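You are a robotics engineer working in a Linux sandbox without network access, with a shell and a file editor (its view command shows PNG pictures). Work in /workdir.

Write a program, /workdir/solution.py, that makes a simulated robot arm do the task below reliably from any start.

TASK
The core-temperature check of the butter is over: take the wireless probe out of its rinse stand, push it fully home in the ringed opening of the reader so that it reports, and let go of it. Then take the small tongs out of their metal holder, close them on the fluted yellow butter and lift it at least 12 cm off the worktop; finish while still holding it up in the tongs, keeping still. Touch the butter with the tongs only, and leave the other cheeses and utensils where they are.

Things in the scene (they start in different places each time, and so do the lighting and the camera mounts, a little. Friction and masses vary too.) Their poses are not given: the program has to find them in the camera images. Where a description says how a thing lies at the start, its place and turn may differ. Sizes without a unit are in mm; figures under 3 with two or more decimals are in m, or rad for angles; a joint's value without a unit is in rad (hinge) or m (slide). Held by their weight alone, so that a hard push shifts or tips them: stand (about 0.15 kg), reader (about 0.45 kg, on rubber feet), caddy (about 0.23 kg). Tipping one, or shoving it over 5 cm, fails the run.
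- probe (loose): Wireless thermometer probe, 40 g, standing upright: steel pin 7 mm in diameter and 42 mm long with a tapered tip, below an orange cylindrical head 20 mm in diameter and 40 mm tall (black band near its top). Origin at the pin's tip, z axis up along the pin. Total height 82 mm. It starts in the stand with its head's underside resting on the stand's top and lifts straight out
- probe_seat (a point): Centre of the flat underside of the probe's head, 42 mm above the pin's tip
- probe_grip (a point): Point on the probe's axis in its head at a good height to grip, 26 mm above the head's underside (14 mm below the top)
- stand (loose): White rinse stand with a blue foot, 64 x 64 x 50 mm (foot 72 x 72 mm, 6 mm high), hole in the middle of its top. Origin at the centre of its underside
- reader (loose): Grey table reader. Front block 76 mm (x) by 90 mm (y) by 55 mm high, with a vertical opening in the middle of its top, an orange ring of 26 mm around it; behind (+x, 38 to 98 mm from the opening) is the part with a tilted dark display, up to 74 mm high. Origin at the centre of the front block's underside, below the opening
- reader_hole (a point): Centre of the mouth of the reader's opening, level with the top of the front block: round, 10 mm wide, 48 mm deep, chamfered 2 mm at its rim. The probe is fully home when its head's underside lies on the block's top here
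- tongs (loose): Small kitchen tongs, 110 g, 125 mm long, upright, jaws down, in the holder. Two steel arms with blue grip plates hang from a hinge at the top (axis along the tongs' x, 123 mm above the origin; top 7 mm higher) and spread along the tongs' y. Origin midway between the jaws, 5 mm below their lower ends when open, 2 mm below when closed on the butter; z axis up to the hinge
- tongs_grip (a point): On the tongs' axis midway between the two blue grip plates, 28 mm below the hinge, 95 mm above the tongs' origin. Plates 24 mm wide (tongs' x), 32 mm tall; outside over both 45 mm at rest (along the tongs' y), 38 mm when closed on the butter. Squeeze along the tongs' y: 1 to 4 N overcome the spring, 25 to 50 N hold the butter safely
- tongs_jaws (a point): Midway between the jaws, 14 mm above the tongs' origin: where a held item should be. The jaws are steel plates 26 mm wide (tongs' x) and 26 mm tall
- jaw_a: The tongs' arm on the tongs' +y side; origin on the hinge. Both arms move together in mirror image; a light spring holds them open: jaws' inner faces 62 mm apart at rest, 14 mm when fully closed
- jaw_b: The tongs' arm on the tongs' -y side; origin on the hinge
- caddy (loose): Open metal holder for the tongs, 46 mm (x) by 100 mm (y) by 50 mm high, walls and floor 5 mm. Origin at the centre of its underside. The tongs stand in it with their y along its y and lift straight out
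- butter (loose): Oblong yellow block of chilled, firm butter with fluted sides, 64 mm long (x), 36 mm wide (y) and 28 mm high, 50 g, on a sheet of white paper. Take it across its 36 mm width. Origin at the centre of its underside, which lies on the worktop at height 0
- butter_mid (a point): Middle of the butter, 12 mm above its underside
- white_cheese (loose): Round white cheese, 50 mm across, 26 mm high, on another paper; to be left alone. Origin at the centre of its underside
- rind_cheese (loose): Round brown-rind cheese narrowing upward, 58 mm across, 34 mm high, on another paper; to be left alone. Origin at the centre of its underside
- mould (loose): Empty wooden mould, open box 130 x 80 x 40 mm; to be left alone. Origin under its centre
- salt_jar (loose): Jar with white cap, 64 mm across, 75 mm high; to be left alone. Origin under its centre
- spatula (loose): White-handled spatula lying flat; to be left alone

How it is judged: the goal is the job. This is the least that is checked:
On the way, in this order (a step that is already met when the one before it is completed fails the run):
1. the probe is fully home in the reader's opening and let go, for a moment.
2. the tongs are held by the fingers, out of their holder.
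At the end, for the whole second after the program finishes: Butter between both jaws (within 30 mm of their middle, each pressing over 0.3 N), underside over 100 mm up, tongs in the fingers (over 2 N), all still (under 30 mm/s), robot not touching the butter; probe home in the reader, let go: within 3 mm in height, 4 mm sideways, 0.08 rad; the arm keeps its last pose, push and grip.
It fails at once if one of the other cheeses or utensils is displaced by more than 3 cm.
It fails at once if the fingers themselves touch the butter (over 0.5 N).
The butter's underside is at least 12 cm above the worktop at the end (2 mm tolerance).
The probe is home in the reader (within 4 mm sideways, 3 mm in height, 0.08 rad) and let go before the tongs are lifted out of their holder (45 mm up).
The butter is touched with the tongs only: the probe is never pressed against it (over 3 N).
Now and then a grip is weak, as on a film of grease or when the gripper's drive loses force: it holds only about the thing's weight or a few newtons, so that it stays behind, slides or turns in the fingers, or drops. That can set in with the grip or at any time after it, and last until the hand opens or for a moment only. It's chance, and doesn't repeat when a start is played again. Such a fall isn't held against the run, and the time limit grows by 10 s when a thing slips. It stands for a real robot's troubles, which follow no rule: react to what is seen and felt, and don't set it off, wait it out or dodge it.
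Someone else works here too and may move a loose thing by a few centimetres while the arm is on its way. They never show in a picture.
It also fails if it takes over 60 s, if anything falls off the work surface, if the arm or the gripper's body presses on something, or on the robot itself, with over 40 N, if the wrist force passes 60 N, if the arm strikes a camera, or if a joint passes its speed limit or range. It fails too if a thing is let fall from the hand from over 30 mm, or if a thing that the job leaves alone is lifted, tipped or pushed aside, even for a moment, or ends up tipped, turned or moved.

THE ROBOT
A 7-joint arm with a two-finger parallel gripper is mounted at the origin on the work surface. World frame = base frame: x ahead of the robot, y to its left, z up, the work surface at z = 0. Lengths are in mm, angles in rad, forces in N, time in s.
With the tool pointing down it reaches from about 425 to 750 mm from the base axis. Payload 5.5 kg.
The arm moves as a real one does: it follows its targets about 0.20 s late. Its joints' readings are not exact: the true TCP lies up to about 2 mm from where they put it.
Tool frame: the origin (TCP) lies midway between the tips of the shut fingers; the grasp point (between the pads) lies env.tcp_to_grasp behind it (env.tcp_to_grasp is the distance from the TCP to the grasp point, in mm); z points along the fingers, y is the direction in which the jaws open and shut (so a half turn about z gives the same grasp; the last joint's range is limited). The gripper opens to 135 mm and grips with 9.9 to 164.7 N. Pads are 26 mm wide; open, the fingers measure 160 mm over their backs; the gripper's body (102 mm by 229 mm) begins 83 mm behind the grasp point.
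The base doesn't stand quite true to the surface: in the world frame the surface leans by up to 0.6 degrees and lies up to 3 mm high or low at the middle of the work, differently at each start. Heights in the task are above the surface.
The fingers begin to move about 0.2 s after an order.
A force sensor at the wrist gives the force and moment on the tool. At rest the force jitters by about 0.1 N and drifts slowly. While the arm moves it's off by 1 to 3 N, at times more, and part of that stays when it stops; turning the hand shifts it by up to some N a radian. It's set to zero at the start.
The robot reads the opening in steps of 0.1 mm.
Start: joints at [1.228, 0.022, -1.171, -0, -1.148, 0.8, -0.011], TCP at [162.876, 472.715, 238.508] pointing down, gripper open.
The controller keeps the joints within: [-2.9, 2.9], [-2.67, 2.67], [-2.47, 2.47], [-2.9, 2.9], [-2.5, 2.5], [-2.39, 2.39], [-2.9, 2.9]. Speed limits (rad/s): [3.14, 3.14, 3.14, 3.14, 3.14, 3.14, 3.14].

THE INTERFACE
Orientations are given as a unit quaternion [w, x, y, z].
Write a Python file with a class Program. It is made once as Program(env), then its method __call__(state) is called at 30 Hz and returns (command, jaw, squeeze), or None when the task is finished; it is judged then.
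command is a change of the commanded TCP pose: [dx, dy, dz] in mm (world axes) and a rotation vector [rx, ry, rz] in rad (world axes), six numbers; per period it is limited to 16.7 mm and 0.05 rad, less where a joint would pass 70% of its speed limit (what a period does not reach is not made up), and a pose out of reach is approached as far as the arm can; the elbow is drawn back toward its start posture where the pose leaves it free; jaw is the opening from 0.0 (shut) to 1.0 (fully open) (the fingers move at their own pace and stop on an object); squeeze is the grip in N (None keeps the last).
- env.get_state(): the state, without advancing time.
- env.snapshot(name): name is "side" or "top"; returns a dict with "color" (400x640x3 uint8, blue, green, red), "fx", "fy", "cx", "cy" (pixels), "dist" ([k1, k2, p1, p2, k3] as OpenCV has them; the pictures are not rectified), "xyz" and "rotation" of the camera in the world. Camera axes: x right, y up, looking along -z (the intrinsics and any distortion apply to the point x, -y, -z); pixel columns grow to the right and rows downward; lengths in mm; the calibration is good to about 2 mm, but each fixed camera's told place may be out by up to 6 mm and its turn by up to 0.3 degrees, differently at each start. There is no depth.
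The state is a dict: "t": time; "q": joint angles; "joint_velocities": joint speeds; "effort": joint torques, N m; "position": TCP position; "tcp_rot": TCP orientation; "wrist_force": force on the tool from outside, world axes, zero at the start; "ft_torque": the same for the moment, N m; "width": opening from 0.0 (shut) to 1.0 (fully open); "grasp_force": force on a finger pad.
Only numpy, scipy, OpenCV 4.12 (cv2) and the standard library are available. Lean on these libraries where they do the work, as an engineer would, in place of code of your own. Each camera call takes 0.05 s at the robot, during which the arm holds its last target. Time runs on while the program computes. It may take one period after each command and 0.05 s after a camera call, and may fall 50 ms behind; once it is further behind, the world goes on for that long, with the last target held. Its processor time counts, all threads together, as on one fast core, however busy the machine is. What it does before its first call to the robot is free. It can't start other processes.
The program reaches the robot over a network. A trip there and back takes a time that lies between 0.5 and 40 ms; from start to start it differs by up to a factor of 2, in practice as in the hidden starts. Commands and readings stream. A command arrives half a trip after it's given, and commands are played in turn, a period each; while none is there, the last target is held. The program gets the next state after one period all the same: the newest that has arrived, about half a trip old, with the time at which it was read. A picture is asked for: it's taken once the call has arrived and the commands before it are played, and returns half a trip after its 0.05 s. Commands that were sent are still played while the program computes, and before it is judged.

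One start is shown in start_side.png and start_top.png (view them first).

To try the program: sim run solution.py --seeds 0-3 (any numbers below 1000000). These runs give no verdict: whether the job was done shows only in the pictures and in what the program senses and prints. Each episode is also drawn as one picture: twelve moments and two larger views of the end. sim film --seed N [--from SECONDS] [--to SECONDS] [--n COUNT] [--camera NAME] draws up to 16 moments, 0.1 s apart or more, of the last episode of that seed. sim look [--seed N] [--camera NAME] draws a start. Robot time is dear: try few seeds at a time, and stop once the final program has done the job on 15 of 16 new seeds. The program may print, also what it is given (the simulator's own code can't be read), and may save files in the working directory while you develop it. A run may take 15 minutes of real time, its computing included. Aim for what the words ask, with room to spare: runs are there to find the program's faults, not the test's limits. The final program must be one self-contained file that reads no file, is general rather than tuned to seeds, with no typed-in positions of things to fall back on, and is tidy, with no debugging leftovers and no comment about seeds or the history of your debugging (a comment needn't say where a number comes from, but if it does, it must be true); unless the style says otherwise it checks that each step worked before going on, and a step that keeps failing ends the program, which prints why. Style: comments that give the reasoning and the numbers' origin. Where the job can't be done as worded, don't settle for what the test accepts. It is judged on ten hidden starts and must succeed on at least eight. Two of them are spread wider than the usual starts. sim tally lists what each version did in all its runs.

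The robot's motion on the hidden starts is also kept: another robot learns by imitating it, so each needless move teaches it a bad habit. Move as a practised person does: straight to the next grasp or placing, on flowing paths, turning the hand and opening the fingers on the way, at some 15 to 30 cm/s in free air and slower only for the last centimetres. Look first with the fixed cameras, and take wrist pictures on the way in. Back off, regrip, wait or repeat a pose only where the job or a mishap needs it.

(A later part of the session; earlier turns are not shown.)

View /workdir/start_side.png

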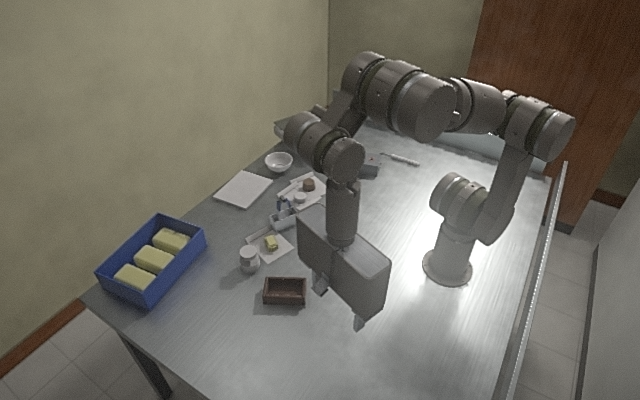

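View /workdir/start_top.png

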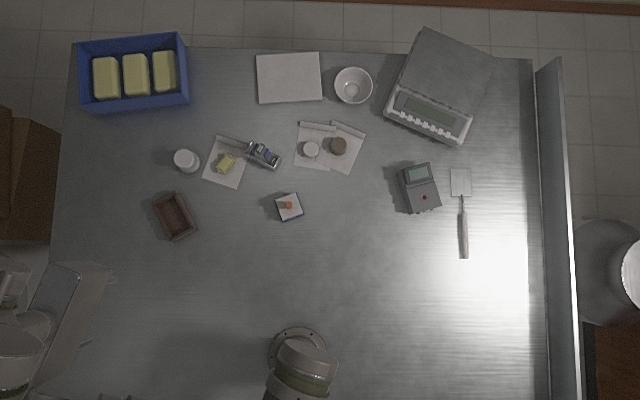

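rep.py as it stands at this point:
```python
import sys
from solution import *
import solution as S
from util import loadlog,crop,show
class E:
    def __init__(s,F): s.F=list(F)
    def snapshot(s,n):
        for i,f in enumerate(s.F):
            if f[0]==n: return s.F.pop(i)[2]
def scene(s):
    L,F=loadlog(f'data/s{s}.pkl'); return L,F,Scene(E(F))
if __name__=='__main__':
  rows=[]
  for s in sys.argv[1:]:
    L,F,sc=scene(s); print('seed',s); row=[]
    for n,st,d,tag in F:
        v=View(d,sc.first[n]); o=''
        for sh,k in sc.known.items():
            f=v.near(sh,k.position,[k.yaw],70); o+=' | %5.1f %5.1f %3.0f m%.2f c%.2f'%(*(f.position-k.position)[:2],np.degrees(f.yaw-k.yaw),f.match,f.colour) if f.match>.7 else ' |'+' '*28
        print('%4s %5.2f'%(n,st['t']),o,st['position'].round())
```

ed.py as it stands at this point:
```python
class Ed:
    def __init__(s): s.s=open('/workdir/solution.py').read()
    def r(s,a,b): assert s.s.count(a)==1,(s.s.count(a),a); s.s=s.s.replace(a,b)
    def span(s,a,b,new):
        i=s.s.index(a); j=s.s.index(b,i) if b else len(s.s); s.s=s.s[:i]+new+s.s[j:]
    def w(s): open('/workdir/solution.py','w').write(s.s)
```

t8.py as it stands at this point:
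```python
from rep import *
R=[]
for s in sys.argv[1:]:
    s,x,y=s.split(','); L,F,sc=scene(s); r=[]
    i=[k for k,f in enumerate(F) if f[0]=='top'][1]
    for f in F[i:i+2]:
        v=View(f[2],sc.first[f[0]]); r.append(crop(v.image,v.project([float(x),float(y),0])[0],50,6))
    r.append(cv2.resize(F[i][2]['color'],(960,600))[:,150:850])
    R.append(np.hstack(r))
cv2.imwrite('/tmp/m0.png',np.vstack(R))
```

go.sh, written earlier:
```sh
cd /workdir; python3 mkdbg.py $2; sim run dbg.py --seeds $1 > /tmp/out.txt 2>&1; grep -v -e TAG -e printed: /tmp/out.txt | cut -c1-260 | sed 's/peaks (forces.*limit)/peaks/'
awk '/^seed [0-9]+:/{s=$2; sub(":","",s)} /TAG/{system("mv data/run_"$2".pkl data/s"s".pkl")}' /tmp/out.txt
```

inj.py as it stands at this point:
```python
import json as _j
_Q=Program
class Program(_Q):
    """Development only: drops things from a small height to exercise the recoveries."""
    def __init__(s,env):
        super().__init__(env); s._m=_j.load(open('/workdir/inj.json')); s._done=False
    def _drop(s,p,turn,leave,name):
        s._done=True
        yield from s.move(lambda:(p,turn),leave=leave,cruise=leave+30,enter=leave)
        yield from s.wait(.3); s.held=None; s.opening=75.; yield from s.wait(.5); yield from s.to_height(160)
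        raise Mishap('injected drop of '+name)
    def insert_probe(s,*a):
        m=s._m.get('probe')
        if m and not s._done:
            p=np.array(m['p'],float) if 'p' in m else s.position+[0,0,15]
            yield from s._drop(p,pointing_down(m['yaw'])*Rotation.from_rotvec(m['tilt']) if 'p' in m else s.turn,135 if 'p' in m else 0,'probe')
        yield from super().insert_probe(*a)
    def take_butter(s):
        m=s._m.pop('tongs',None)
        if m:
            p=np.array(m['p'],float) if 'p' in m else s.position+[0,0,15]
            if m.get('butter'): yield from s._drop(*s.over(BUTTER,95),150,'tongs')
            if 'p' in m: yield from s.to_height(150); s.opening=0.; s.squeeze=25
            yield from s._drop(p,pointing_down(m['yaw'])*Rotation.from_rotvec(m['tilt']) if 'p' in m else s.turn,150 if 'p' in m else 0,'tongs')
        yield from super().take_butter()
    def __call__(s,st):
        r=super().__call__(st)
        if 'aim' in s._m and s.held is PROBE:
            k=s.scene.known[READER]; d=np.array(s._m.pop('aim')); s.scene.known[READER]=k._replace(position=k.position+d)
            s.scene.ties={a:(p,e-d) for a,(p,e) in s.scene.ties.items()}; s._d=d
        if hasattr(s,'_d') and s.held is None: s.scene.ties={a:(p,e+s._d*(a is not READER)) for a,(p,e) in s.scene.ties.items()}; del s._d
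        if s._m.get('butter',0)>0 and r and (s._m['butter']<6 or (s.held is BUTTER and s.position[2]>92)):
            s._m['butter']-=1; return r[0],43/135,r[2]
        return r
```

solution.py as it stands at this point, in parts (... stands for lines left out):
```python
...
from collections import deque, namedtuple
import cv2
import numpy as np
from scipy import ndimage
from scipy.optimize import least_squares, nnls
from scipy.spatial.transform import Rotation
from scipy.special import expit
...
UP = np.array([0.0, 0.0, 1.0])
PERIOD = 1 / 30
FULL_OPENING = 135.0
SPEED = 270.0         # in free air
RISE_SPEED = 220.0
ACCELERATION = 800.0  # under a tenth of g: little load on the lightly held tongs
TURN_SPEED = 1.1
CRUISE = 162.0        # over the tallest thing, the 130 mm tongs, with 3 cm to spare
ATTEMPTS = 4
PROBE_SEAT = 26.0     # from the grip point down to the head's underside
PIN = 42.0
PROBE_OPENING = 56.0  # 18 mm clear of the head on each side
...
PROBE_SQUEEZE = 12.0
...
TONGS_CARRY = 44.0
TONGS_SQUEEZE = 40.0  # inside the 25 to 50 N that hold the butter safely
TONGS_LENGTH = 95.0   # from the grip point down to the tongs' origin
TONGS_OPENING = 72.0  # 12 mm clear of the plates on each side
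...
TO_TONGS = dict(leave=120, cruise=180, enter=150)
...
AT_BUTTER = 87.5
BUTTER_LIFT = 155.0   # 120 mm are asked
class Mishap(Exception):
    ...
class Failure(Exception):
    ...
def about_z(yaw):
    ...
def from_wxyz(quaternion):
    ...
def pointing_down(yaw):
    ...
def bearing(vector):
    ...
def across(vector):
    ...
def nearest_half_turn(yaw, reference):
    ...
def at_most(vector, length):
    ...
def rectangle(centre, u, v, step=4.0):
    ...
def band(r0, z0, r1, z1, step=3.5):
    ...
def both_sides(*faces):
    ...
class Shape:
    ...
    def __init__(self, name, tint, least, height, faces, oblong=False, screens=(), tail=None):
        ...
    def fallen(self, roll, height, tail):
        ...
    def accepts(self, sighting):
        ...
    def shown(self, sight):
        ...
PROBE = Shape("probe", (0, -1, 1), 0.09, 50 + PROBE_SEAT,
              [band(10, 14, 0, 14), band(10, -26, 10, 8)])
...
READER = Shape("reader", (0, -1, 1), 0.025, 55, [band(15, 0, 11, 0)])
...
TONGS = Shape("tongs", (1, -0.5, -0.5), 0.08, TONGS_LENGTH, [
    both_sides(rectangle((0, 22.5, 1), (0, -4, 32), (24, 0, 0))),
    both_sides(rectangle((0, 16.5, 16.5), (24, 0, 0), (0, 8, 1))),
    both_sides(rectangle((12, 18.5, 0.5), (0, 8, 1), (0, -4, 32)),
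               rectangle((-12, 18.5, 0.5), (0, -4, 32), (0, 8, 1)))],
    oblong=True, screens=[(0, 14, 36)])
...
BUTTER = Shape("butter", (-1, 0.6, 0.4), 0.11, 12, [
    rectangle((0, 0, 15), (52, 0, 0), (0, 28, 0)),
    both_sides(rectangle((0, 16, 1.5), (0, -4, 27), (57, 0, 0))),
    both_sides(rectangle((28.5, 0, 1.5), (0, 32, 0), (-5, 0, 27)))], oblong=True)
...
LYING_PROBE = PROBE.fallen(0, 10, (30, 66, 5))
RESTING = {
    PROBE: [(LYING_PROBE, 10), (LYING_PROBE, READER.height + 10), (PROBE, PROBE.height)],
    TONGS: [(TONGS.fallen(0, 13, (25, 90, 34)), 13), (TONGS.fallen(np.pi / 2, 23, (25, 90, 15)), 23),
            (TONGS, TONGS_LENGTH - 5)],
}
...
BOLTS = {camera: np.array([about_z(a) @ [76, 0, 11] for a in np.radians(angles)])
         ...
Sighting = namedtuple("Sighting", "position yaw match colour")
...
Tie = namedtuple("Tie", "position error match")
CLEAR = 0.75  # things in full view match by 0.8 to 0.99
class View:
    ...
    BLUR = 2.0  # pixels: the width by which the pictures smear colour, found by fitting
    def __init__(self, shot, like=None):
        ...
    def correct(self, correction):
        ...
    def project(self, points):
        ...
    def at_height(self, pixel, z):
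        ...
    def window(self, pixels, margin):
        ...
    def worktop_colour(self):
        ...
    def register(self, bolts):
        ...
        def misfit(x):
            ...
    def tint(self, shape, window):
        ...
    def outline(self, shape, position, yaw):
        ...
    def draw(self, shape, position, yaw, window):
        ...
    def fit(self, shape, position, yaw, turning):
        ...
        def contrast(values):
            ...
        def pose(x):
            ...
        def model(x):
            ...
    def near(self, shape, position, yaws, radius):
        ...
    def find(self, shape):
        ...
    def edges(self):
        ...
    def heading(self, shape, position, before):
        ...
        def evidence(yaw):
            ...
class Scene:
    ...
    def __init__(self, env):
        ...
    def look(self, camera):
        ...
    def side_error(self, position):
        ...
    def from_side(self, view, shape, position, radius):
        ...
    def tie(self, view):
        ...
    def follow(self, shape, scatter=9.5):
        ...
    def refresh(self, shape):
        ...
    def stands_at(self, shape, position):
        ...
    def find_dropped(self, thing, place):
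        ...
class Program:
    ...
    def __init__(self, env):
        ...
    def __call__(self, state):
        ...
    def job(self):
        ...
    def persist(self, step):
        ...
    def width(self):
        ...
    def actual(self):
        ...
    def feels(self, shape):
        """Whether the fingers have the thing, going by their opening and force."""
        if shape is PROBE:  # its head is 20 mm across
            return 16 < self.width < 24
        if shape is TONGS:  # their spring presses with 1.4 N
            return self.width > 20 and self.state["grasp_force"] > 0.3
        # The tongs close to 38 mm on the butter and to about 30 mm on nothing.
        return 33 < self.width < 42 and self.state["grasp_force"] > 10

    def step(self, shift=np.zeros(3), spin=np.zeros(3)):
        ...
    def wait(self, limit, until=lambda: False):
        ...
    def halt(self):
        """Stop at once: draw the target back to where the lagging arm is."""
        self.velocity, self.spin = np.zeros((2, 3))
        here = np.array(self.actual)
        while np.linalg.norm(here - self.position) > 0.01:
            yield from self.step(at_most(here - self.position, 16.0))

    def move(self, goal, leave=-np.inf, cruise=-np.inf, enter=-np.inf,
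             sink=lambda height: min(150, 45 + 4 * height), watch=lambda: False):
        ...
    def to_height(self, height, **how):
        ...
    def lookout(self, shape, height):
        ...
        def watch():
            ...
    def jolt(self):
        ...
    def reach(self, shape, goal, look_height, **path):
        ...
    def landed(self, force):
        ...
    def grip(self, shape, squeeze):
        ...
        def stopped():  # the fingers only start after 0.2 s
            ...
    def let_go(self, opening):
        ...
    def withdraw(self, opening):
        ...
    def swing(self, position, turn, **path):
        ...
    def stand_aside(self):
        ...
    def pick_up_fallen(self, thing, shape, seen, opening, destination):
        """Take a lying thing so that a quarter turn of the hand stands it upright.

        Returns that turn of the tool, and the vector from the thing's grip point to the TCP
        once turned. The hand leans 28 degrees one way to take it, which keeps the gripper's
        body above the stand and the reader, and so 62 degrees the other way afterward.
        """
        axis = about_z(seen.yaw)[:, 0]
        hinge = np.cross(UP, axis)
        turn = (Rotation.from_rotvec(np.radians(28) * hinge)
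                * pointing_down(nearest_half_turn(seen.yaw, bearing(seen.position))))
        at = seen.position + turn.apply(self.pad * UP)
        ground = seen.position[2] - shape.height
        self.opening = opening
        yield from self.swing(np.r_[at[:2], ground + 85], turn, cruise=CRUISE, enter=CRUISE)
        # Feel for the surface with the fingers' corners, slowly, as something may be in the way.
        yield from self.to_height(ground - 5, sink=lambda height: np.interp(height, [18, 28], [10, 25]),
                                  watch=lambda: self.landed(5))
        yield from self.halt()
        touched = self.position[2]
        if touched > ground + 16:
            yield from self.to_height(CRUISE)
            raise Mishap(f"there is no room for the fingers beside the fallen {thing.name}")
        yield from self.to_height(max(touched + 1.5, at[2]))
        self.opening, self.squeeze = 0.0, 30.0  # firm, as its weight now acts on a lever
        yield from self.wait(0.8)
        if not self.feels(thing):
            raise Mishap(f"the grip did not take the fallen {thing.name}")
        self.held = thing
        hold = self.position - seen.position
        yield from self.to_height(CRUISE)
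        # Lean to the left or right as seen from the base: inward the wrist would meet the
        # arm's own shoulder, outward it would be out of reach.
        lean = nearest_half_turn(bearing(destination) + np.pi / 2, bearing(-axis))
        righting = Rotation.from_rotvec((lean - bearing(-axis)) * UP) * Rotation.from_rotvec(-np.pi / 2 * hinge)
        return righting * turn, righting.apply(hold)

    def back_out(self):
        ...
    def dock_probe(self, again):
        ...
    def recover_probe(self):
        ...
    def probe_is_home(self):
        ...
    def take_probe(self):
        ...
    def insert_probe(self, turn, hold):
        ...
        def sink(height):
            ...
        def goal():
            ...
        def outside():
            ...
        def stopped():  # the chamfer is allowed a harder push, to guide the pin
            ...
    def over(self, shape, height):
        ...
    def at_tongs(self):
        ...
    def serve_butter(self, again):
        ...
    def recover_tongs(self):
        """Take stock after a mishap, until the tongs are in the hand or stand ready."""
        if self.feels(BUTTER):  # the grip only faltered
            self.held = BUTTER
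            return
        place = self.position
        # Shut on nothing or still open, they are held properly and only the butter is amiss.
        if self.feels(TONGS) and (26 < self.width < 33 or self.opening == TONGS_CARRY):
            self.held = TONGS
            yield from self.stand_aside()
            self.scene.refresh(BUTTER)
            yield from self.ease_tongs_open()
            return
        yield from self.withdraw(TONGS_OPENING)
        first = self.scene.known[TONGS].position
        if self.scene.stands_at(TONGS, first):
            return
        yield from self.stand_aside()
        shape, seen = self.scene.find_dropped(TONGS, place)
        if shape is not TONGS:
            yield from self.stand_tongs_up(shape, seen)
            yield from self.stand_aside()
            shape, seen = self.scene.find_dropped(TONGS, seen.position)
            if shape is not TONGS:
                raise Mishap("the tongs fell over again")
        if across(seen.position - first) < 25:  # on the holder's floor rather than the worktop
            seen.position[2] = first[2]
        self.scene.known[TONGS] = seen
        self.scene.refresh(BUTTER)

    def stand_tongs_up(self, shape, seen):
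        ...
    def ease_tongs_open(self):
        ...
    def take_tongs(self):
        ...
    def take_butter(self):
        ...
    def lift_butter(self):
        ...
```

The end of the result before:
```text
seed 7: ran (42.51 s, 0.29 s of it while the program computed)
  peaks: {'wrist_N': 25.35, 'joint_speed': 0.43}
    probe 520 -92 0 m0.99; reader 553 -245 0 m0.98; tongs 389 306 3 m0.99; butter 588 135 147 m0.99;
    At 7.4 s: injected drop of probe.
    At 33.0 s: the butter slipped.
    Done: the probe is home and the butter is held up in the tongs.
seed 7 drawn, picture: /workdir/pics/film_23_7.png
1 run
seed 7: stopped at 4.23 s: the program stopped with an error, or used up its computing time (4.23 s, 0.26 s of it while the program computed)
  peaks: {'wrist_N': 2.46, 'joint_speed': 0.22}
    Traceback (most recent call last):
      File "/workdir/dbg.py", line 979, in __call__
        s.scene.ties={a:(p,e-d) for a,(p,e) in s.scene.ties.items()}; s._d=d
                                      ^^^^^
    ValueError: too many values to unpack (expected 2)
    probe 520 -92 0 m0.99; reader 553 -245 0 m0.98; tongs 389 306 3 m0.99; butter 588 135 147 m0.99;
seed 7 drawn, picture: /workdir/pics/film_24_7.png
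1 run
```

```bash
cd /workdir; sed -i 's/{a:(p,e-d) for a,(p,e) in/{a:Tie(p,e-d,m) for a,(p,e,m) in/; s/{a:(p,e+s._d\*(a is not READER)) for a,(p,e) in/{a:Tie(p,e+s._d*(a is not READER),m) for a,(p,e,m) in/' inj.py; bash go.sh 7 inj.py; cp data/s7.pkl data/s207.pkl; ls -t pics | head -1
python3 - <<'E'
from rep import *
for s in (107,207):
  L,F,sc=scene(s); p=None
  for l in L:
    if l['tag']!=p: p=l['tag']; show([l]); print('      q',l['q'])  if 'swing/wait' in p else 0
E
```

View /workdir/pics/film_23_7.png

```text
seed 7: ran (50.63 s, 0.36 s of it while the program computed)
  peaks: {'wrist_N': 21.09, 'joint_speed': 0.4}
    probe 520 -92 0 m0.99; reader 553 -245 0 m0.98; tongs 389 306 3 m0.99; butter 588 135 147 m0.99;
    At 6.2 s: the pin met the reader's top.
    At 8.3 s: the pin met the reader's top.
    At 18.3 s: injected drop of tongs.
    Done: the probe is home and the butter is held up in the tongs.
seed 7 drawn, picture: /workdir/pics/film_25_7.png
1 run
film_25_7.png
0.00 /take_probe/reach/move [ 162.7  472.4  238.0] [ 0.6 -1.0 -0.9] F [ 0.0  0.0  0.0] M [-0.5  0.4  1.0] w 135.0/56.0 g 0.0
3.75 dock_probe/take_probe [520.0 -91.0  81.5] [ -0.2  -0.7 -16.8] F [-1.1 -2.0  0.1] M [-2.0  4.1  3.0] w 56.0/0.0 g 0.0
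3.78 e/take_probe/grip/wait [519.9 -91.0  78.1] [ -0.1  -0.7 -13.4] F [-1.1 -2.1 -0.2] M [-2.9  3.5  1.9] w 56.0/0.0 g 0.0
4.27 nsert_probe/_drop/move [520.1 -91.2  65.6] [-0.3 -0.5  0.8] F [-1.3 -2.4  3.1] M [-8.5 18.5  1.2] w 19.6/0.0 g 12.0
6.00 nsert_probe/_drop/wait [440.2 -40.0  85.9] [ -0.2   0.0 -15.9] F [ 0.4 -1.5 -1.6] M [ 21.7 -71.7   2.2] w 19.6/0.0 g 12.0
6.80 e/_drop/to_height/move [440.3 -39.8  70.6] [-0.3 -0.2  1.2] F [ 0.3 -1.3 -0.2] M [ 19.0 -64.9   1.6] w 69.9/75.0 g 0.0
7.37 halt [441.4 -39.6 134.8] [-0.5 -0.1  9.3] F [ 1.1 -0.3 -0.2] M [ 19.2 -64.8   1.4] w 75.0/75.0 g 0.0
7.43 wait [441.1 -39.6 144.5] [ 0.3  0.0 -9.8] F [-0.1 -2.1  2.4] M [ 17.6 -54.1   1.2] w 75.0/75.0 g 0.0
7.73 ithdraw/to_height/move [439.8 -40.0 140.6] [ 1.5  0.5 -4.0] F [ 0.7 -1.1 -0.9] M [ 21.0 -64.9   1.6] w 75.0/56.0 g 0.0
8.00 er_probe/withdraw/wait [443.0 -39.9 143.0] [-1.6  0.3 19.0] F [ 0.6 -1.7 -0.4] M [ 20.1 -74.7   2.8] w 68.2/56.0 g 0.0
8.30 probe/stand_aside/move [442.3 -38.7 159.5] [-1.2 -2.0  4.2] F [ 0.3 -1.5 -0.6] M [ 19.6 -63.7   2.4] w 56.1/56.0 g 0.0
10.04 probe/stand_aside/wait [ 333.2 -358.2  205.2] [  0.7 -13.9  -5.2] F [-2.3 -2.6 -0.7] M [-14.4   3.7   1.9] w 56.0/56.0 g 0.0
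10.31 k_up_fallen/swing/move [ 332.9 -370.1  202.3] [ 1.5 -0.9 -3.2] F [-1.6 -1.8 -0.3] M [-2.4  4.5  3.1] w 56.0/40.0 g 0.0
12.72 k_up_fallen/swing/wait [452.9 -34.8 100.1] [ -0.3   1.5 -15.1] F [ 0.2 -1.3 -1.0] M [ 25.8 -82.2   1.8] w 40.0/40.0 g 0.0
      q [ 0.1  0.5 -1.0 -0.1 -1.1  1.0 -0.3]
13.32 _fallen/to_height/move [452.8 -33.3  85.7] [-0.3 -0.0 -1.5] F [ 0.7 -1.5 -0.7] M [ 24.5 -79.0   2.7] w 40.0/40.0 g 0.0
17.23 be/pick_up_fallen/halt [452.7 -33.0   7.4] [ 0.0  0.0  0.0] F [ 1.8 -0.8  7.6] M [ 22.9 -25.6   1.0] w 40.0/40.0 g 4.1
17.26 _fallen/to_height/move [452.7 -33.0   7.4] [-0.0 -0.0  1.6] F [ 2.0 -0.9  9.8] M [20.6  1.1 -0.5] w 40.0/40.0 g 5.2
17.29 be/pick_up_fallen/wait [452.7 -33.0   7.3] [ 0.0  0.0  1.6] F [ 2.5 -0.7 12.2] M [17.5 16.0 -1.1] w 40.0/0.0 g 6.4
18.09 _fallen/to_height/move [452.5 -32.4   7.3] [ 0.1 -0.6  3.4] F [-0.9  2.9 14.9] M [ 72.4 113.8 -43.0] w 19.5/0.0 g 29.3
18.93 cover_probe/swing/move [454.0 -32.4 135.5] [-0.8 -1.6 29.8] F [ 0.3 -0.5  1.9] M [ 24.8 -80.1   1.9] w 19.4/0.0 g 29.8
20.73 cover_probe/swing/wait [ 550.8 -239.8  174.7] [ 2.4 -3.8 -1.9] F [-1.3 -1.6 -0.7] M [-153.2   68.4   -0.9] w 19.4/0.0 g 29.8
      q [-1.1  0.7 -1.0  0.9 -1.0  1.1 -2.0]
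21.32 robe/insert_probe/move [ 553.1 -243.2  173.7] [ 0.0 -0.4 -2.7] F [-0.7 -1.5  0.0] M [-153.5   69.2   -2.2] w 19.4/0.0 g 29.8
23.35 robe/insert_probe/halt [ 553.3 -243.2   76.6] [ 0.0  0.0  0.0] F [ 1.7 -0.1  7.7] M [ 33.4 -31.2 -31.1] w 19.6/0.0 g 11.9
23.38 over_probe/let_go/wait [ 553.3 -243.1   76.5] [-0.0 -0.1  0.1] F [ 3.0 -1.3 11.6] M [ 99.2 -84.1 -72.3] w 19.6/34.0 g 11.9
23.65 er_probe/back_out/move [ 553.4 -243.0   76.0] [-0.5 -1.2  2.4] F [-0.7 -1.7  0.4] M [-143.3   64.5   -1.0] w 26.5/34.0 g 0.0
24.05 be/back_out/swing/move [ 544.4 -262.9   93.4] [ -7.2 -16.6   6.1] F [-0.3 -1.4  0.7] M [-138.7   62.4    0.2] w 33.9/34.0 g 0.0
25.65 be/back_out/swing/wait [ 536.5 -276.8  203.4] [ 0.7 -2.8 -3.4] F [ 0.1 -0.4  0.8] M [-10.6   4.0  -0.4] w 33.9/34.0 g 0.0
      q [-0.6  0.3 -0.9  0.1 -1.0  0.9 -1.7]
26.25 /take_tongs/reach/move [ 536.9 -278.9  200.9] [ 0.1  0.5 -1.1] F [-0.3 -0.3 -0.2] M [-0.3  1.7 -0.3] w 33.9/72.0 g 0.0
29.45 butter/take_tongs/wait [ 389.6  305.6   98.7] [ -0.3   0.2 -15.2] F [ 0.1 -0.3  0.7] M [-2.1  3.4  0.8] w 72.0/44.0 g 0.0
29.95 take_butter/reach/move [ 390.2  306.2   84.7] [-0.8 -0.4  0.6] F [-0.6 -1.8 11.0] M [-11.8  12.4   0.9] w 44.4/44.0 g 6.3
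32.24 utter/take_butter/wait [ 588.4  135.1  104.3] [ -0.1  -0.3 -16.6] F [-0.9 -2.3 -2.7] M [-0.4  5.3  2.9] w 44.0/44.0 g 1.3
32.34 /take_butter/grip/wait [ 588.4  135.0   95.4] [-0.1 -0.1 -7.8] F [-2.0 -2.3 -2.1] M [-2.2  3.9  2.8] w 44.0/0.0 g 1.3
32.67 utter/lift_butter/move [ 588.6  135.0   88.9] [-0.3 -0.1  0.6] F [-1.7 -2.1  3.8] M [  2.2  27.5   2.6] w 37.6/0.0 g 40.0
32.98 halt [ 590.8  135.4  100.6] [-1.5 -0.4 25.5] F [ 0.4 -1.0 -2.5] M [-0.9 -1.4  2.7] w 41.4/0.0 g 1.7
33.08 wait [ 589.8  135.2  115.9] [  1.0   0.2 -15.2] F [-1.1 -2.0  3.3] M [-2.6  2.7  3.3] w 42.8/0.0 g 1.5
33.38 tongs/stand_aside/move [ 590.4  135.3  107.3] [ 0.4  0.1 -4.9] F [-2.0 -3.8 17.9] M [-45.8  60.4   2.8] w 32.6/0.0 g 40.0
35.54 tongs/stand_aside/wait [ 438.0 -232.3  203.2] [ -5.3 -18.2  -3.2] F [-2.0 -2.9 -1.2] M [-13.8   9.8   2.6] w 32.6/0.0 g 40.0
35.81 _tongs/ease_tongs_open [ 429.9 -247.5  201.6] [ 2.8 -2.9 -1.6] F [-1.2 -2.1 -1.8] M [-4.5  4.4  2.0] w 32.6/32.6 g 40.0
36.66 s/ease_tongs_open/wait [ 432.9 -250.0  200.6] [-0.2 -0.5 -0.6] F [-1.0 -2.1 -1.2] M [-2.6  4.0  3.1] w 40.6/44.0 g 1.8
36.86 take_butter/reach/move [ 433.0 -250.0  200.6] [ 0.2  0.6 -0.6] F [-0.9 -2.1 -0.9] M [-2.5  4.7  3.8] w 43.5/44.0 g 1.4
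39.34 utter/take_butter/wait [ 594.5  140.2  101.3] [ -0.2  -0.8 -13.8] F [-1.2 -1.8 -0.8] M [-3.0  4.2  2.5] w 44.0/44.0 g 1.3
39.44 /take_butter/grip/wait [ 594.3  140.2   93.6] [-0.0 -0.9 -6.1] F [-0.7 -2.1 -1.3] M [-1.9  4.2  3.8] w 44.0/0.0 g 1.3
39.77 utter/lift_butter/move [ 594.5  140.3   88.6] [-0.2 -1.0  0.7] F [-1.7 -2.5  2.2] M [-1.8 22.8  2.4] w 37.6/0.0 g 40.0
40.61 utter/lift_butter/wait [ 597.6  141.0  214.8] [-3.3 -1.7 27.5] F [-2.2 -2.3 -0.9] M [-0.6  3.7  3.2] w 37.6/0.0 g 40.0
41.21  [ 593.9  139.3  242.3] [ 0.5  0.0  0.0] F [-0.9 -2.4 -1.3] M [-1.8  3.4  2.8] w 37.6/0.0 g 40.0
0.00 /take_probe/reach/move [ 162.7  472.4  238.0] [ 0.6 -1.0 -0.9] F [ 0.0  0.0  0.0] M [-0.5  0.4  1.0] w 135.0/56.0 g 0.0
3.75 dock_probe/take_probe [520.0 -91.0  81.5] [ -0.2  -0.7 -16.8] F [-1.1 -2.0  0.1] M [-2.0  4.1  3.0] w 56.0/0.0 g 0.0
3.78 e/take_probe/grip/wait [519.9 -91.0  78.1] [ -0.1  -0.7 -13.4] F [-1.1 -2.1 -0.2] M [-2.9  3.5  1.9] w 56.0/0.0 g 0.0
4.27 robe/insert_probe/move [520.1 -91.2  65.6] [-0.3 -0.5  0.8] F [-1.3 -2.4  3.1] M [-8.5 18.5  1.2] w 19.6/0.0 g 12.0
6.15 robe/insert_probe/halt [ 553.5 -238.4  111.3] [ 0.0  0.0  0.0] F [-1.4 -1.0 19.0] M [ 15.6  18.4   2.6] w 19.6/0.0 g 12.0
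6.18 t_probe/to_height/move [ 554.1 -238.8  110.8] [-0.7  0.3  2.2] F [-1.7 -1.8 22.7] M [-7.9 29.2  0.4] w 19.6/0.0 g 12.0
6.55 robe/insert_probe/wait [ 554.9 -239.1  134.5] [-1.4  0.7 22.0] F [-1.3 -1.6  0.0] M [-1.1  6.7  0.8] w 19.6/0.0 g 12.0
6.85 t_probe/to_height/move [ 553.7 -238.6  153.7] [-0.2  0.1  1.0] F [-0.4 -2.4 -0.2] M [-2.4  4.6  2.5] w 19.6/0.0 g 12.0
7.28 robe/insert_probe/move [ 551.3 -237.6  138.6] [  2.0   0.3 -17.0] F [ 0.4 -1.7  0.5] M [-3.2  1.3  3.0] w 19.6/0.0 g 12.0
8.28 robe/insert_probe/halt [ 553.5 -232.6  111.2] [ 0.0  0.0  0.0] F [-0.9 -2.1  7.1] M [  3.5  11.8   2.3] w 19.6/0.0 g 12.0
8.31 robe/insert_probe/move [ 553.7 -232.7  111.0] [-0.2  0.1  2.0] F [-1.1 -2.1 10.3] M [  8.1  17.9   2.6] w 19.6/0.0 g 12.0
10.78 robe/insert_probe/halt [ 553.0 -244.5   69.6] [ 0.0  0.0  0.0] F [-3.7 -4.2  8.1] M [-56.4  72.7   2.5] w 19.6/0.0 g 12.0
10.81 dock_probe/let_go/wait [ 553.0 -244.5   69.5] [-0.0  0.0  0.1] F [-4.5 -3.9 13.1] M [-50.1  92.8   1.9] w 19.6/72.0 g 12.0
11.07 dock_probe/move [ 553.1 -244.5   69.4] [-0.1  0.0  1.9] F [ 0.4 -2.5  1.5] M [-8.7 -6.5  1.5] w 26.4/72.0 g 0.0
11.64 /take_tongs/reach/move [ 550.6 -238.7  136.4] [-12.0  42.5  41.6] F [-0.7 -2.6  1.3] M [-21.4   1.5   1.1] w 72.0/72.0 g 0.0
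14.47 butter/take_tongs/wait [ 389.1  306.3   97.3] [  0.2  -0.4 -13.8] F [-0.9 -2.0 -1.1] M [-3.1  3.6  0.8] w 72.0/44.0 g 0.0
14.97 _butter/to_height/move [ 390.2  306.2   84.6] [-0.8 -0.3  0.6] F [-0.4 -2.4 10.7] M [-12.0  11.4   1.7] w 44.4/44.0 g 6.2
15.41 take_butter/_drop/move [ 390.6  306.6  118.9] [-1.3 -0.7 34.7] F [-0.2 -0.9 -0.5] M [ 0.6  1.5  1.0] w 44.0/0.0 g 1.3
17.01 take_butter/_drop/wait [ 450.2  120.3  103.6] [ -0.2  -0.3 -15.6] F [ 0.8 -1.0 -1.6] M [ 57.1 -85.0   2.1] w 33.2/0.0 g 25.0
17.81 r/_drop/to_height/move [ 450.2  120.0   88.8] [-0.2 -0.0  1.0] F [ 0.4 -0.8 -0.9] M [ 49.2 -69.7   1.2] w 73.8/75.0 g 0.0
18.27 halt [ 449.9  122.4  132.2] [ 0.0 -1.0 11.8] F [-0.2 -1.7  0.5] M [ 50.4 -66.4  -1.0] w 75.0/75.0 g 0.0
18.34 wait [ 450.3  122.2  143.3] [ -0.4   0.2 -11.1] F [-0.2  0.2  2.4] M [ 40.7 -57.1  -0.1] w 75.0/75.0 g 0.0
18.64 ithdraw/to_height/move [ 449.5  121.0  138.6] [ 0.4  1.4 -4.6] F [ 0.8 -0.5 -1.3] M [ 50.1 -72.1   0.4] w 75.0/72.0 g 0.0
18.91 er_tongs/withdraw/wait [ 450.5  123.0  140.7] [-0.6 -0.5 21.3] F [-0.4 -0.9 -1.0] M [ 52.6 -79.7   1.4] w 72.8/72.0 g 0.0
19.21 tongs/stand_aside/move [ 450.5  123.0  158.8] [-0.6 -1.7  5.0] F [ 0.9 -0.8 -1.1] M [ 48.5 -70.7   1.8] w 72.0/72.0 g 0.0
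20.93 tongs/stand_aside/wait [ 438.5 -221.6  205.4] [  4.0 -11.2  -5.4] F [-1.7 -3.5  0.6] M [-13.2   0.7   1.5] w 72.0/72.0 g 0.0
21.19 k_up_fallen/swing/move [ 441.2 -231.5  202.4] [ 1.4 -0.1 -3.2] F [-0.8 -2.2  0.1] M [-1.4  4.4  3.1] w 72.0/66.0 g 0.0
23.70 k_up_fallen/swing/wait [ 478.5  139.6  100.0] [ -0.9   1.4 -15.0] F [ 0.3 -0.7 -1.1] M [ 51.9 -69.0   0.9] w 66.0/66.0 g 0.0
      q [ 0.4  0.6 -0.9 -0.1 -1.0  1.1 -0.3]
24.30 _fallen/to_height/move [ 478.0  141.0   85.7] [-0.3 -0.1 -1.6] F [ 0.4 -0.7 -0.4] M [ 51.5 -65.1   1.7] w 66.0/66.0 g 0.0
28.03 up/pick_up_fallen/halt [ 477.8  141.2    9.1] [ 0.0  0.0  0.0] F [ 1.9 -0.1  7.7] M [ 25.7 -16.8   1.9] w 66.0/66.0 g 4.1
28.07 _fallen/to_height/move [ 477.8  141.2    9.0] [-0.0  0.0  1.5] F [ 1.9  0.2  9.3] M [19.1 -3.7  1.7] w 66.0/66.0 g 4.8
28.10 up/pick_up_fallen/wait [ 477.7  141.2    9.0] [ 0.0  0.0  1.6] F [  2.1   0.3  11.3] M [ 10.4   9.2   0.6] w 66.0/0.0 g 5.9
28.90 _fallen/to_height/move [ 477.7  141.2    9.0] [ 0.1  0.0  3.3] F [-0.6  0.6 10.9] M [ 12.8  60.8 -18.7] w 33.1/0.0 g 29.5
29.73 nd_tongs_up/swing/move [ 478.7  143.0  136.0] [-0.4 -0.8 28.8] F [ 0.4 -1.3 -0.7] M [ 53.6 -73.8   1.6] w 32.8/0.0 g 29.8
31.67 nd_tongs_up/swing/wait [ 479.2  147.1  196.2] [ 1.9 -0.6 -1.3] F [-0.8 -1.3 -1.3] M [-173.1  -49.0   -2.1] w 32.8/0.0 g 29.9
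      q [-0.5  0.4 -1.2  0.8 -1.2  1.0 -2.1]
32.27 ongs_up/to_height/move [ 480.8  146.8  195.7] [ 0.3 -0.3 -2.6] F [-0.2 -0.7 -0.8] M [-173.3  -51.0   -2.0] w 32.8/0.0 g 29.9
33.07 ngs_up/ease_tongs_open [ 481.4  146.4  113.3] [ -0.4   0.1 -14.4] F [-0.3 -0.6 -0.5] M [-180.6  -51.8   -0.9] w 32.8/32.8 g 29.9
33.87 p/ease_tongs_open/wait [ 481.2  146.8   99.5] [-0.1 -0.3 -0.6] F [-0.2 -1.0 -0.6] M [-174.6  -51.8   -1.1] w 40.6/44.0 g 1.8
34.07 ongs_up/to_height/move [ 481.2  146.8   99.4] [-0.1 -0.3 -1.0] F [-0.2 -1.1 -0.5] M [-174.8  -50.8   -1.2] w 43.5/44.0 g 1.4
35.07 gs/stand_tongs_up/halt [ 481.1  146.9   88.2] [ 0.0  0.0  0.0] F [ 0.5 -0.6  2.7] M [-95.9 -39.1 -14.5] w 44.0/44.0 g 1.2
35.10 d_tongs_up/let_go/wait [ 481.1  147.0   87.9] [ 0.1 -0.1  0.3] F [ 0.4 -0.8  3.3] M [-96.6 -38.2 -15.0] w 44.0/72.0 g 1.2
35.37 tongs_up/back_out/move [ 481.0  147.1   87.6] [ 0.5 -1.4  2.4] F [-0.6 -1.3  0.5] M [-149.8  -41.6    4.1] w 50.8/72.0 g 0.0
35.77 up/back_out/swing/move [ 489.7  126.0  105.3] [  2.9 -17.2   5.8] F [-0.1 -0.8  0.2] M [-146.4  -42.4   -0.8] w 72.0/72.0 g 0.0
37.30 up/back_out/swing/wait [ 486.9  109.5  202.1] [ 5.6 -0.7 -2.1] F [-1.8  2.5 -0.5] M [-9.3 -2.6  0.9] w 72.0/72.0 g 0.0
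      q [ 0.1  0.0 -1.2  0.1 -1.1  0.8 -1.7]
37.90 tongs/stand_aside/move [ 491.9  109.1  200.8] [ 0.4 -1.4 -0.8] F [-0.7  0.5  0.1] M [ 0.5  0.5 -0.1] w 72.0/72.0 g 0.0
40.30 tongs/stand_aside/wait [ 433.3 -251.8  200.7] [-2.6 -2.1 -0.7] F [-1.4 -2.3 -0.2] M [-0.9  6.5  1.1] w 72.0/72.0 g 0.0
40.57 /take_tongs/reach/move [ 432.1 -252.4  200.8] [-1.2 -0.3 -1.1] F [-0.9 -2.2 -0.4] M [-3.0  6.8  3.2] w 72.0/72.0 g 0.0
43.64 butter/take_tongs/wait [ 482.0  139.5   95.4] [ -0.4   1.1 -16.9] F [ 0.0 -0.2 -2.8] M [ 1.3  0.2 -0.4] w 72.0/44.0 g 0.0
44.14 take_butter/reach/move [ 482.5  140.2   79.8] [-0.9  0.4  0.5] F [-1.0  0.3 12.3] M [-6.3 18.9  1.0] w 44.4/44.0 g 7.2
47.46 utter/take_butter/wait [ 587.7  136.9  101.6] [  0.7  -2.0 -14.1] F [-0.7 -3.1 -1.0] M [-2.5  2.8  2.2] w 44.0/44.0 g 1.3
47.56 /take_butter/grip/wait [ 587.9  136.1   93.8] [ 0.5 -1.3 -6.3] F [-0.5 -2.4 -2.9] M [-3.3  5.2  2.0] w 44.0/0.0 g 1.3
47.89 utter/lift_butter/move [ 588.5  135.4   88.6] [-0.1 -0.6  0.7] F [-1.5 -2.2  1.8] M [-0.5 20.0  3.6] w 37.6/0.0 g 39.9
48.73 utter/lift_butter/wait [ 591.9  136.2  214.7] [-3.5 -1.3 27.6] F [-0.8 -1.1 -0.6] M [-2.5  2.7  2.6] w 37.6/0.0 g 39.9
49.33  [ 588.5  135.4  242.4] [-0.1 -0.6 -0.1] F [-1.0 -2.2 -1.7] M [-1.6  4.1  3.0] w 37.6/0.0 g 39.9
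```

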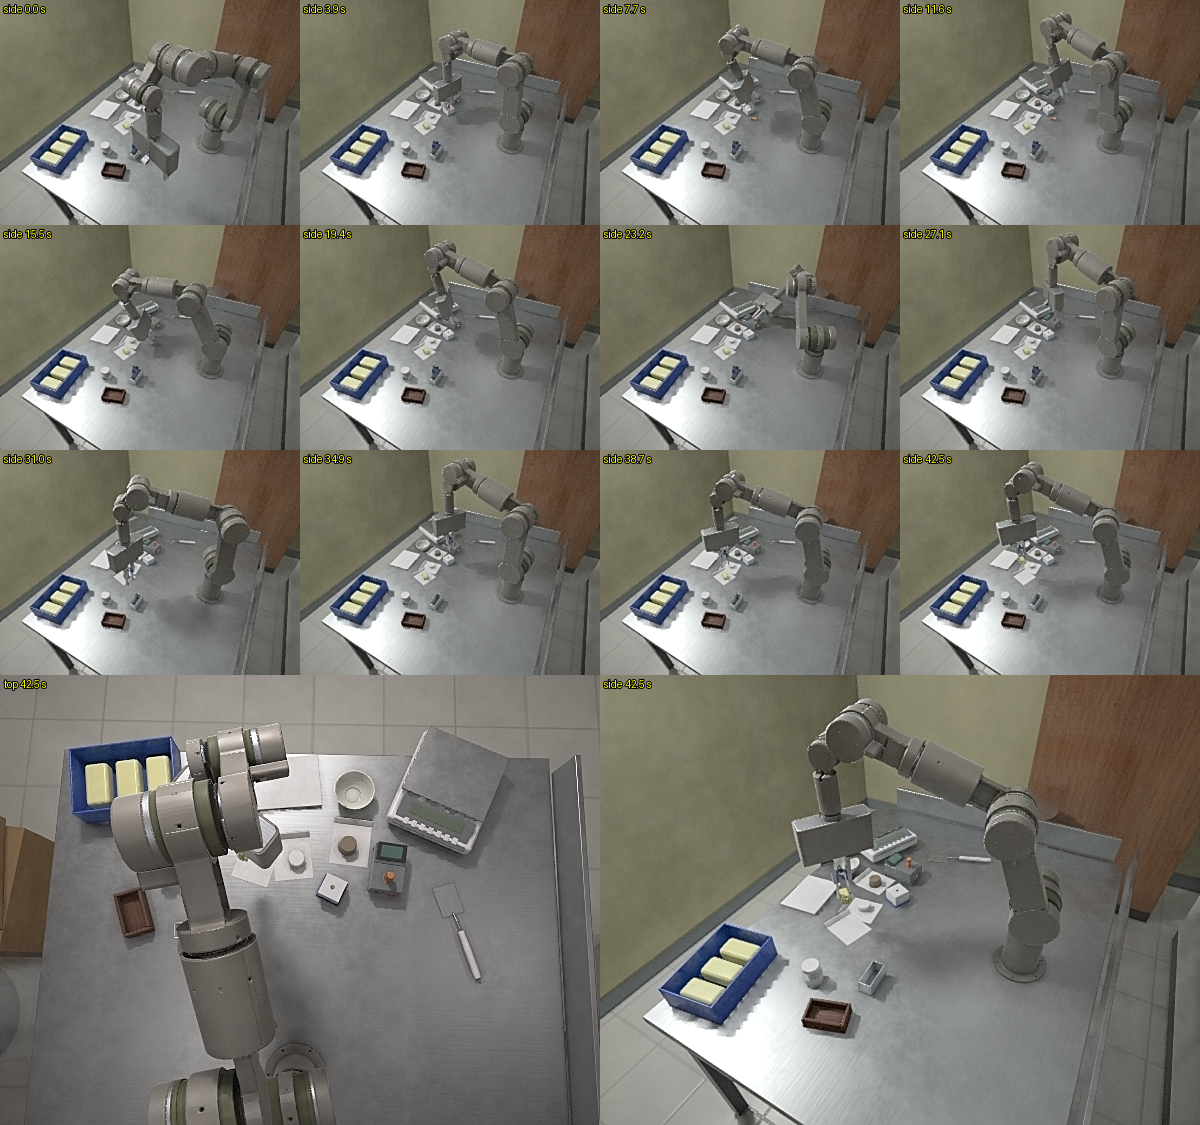

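```bash
cd /workdir; export OMP_NUM_THREADS=1; python3 - <<'E'
from ed import Ed
e=Ed()
e.span('        """Stop at once','    def move(','''        """Stop. A descending target is drawn back up to the lagging arm, or it would press on."""
        self.velocity, self.spin = np.zeros((2, 3))
        height = self.actual[2]
        while height - self.position[2] > 0.01:
            yield from self.step(min(height - self.position[2], 16.0) * UP)

''')
e.r("to about 30 mm on nothing","to 33 mm on nothing"); e.r("return 33 < self.width","return 34.5 < self.width"); e.r("26 < self.width < 33 or","28 < self.width <= 34.5 or")
e.r("touched + 1.5","touched + 2.5")
e.r("[18, 28], [10, 25]","[18, 28], [11, 28]")
e.w()
E
echo '{"probe":{"p":[450,-130,70],"yaw":-0.9,"tilt":[0,-0.4,0]},"tongs":{"butter":1}}' > inj.json; bash go.sh 10 inj.py; cp data/s10.pkl data/s110.pkl
echo '{"tongs":{"p":[470,150,78],"yaw":0.2,"tilt":[0.75,0,0]}}' > inj.json; bash go.sh 9 inj.py; cp data/s9.pkl data/s109.pkl; python3 t8.py 110,450,-130 109,470,150
```

View /tmp/m0.png

```text
seed 10: ran (45.86 s, 0.31 s of it while the program computed)
  peaks: {'wrist_N': 18.59, 'joint_speed': 0.64}
    probe 582 25 0 m0.99; reader 381 -245 0 m0.97; tongs 547 203 23 m0.94; butter 675 80 143 m0.99;
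    At 7.5 s: injected drop of probe.
    At 22.0 s: the pin met the reader's top.
    At 35.2 s: injected drop of tongs.
    Done: the probe is home and the butter is held up in the tongs.
seed 10 drawn, picture: /workdir/pics/film_26_10.png
1 run
seed 9: ran (47.28 s, 0.42 s of it while the program computed)
  peaks: {'wrist_N': 23.56, 'joint_speed': 0.36}; upsets: ['reader was moved 22 mm at 8.3 s']
    probe 527 -36 0 m0.99; reader 369 -213 0 m0.96; tongs 518 276 17 m0.97; butter 685 184 4 m0.99;
    At 4.6 s: the probe slipped.
    Following the reader, moved by 24 mm.
    At 18.0 s: injected drop of tongs.
    Done: the probe is home and the butter is held up in the tongs.
seed 9 drawn, picture: /workdir/pics/film_27_9.png
1 run
```

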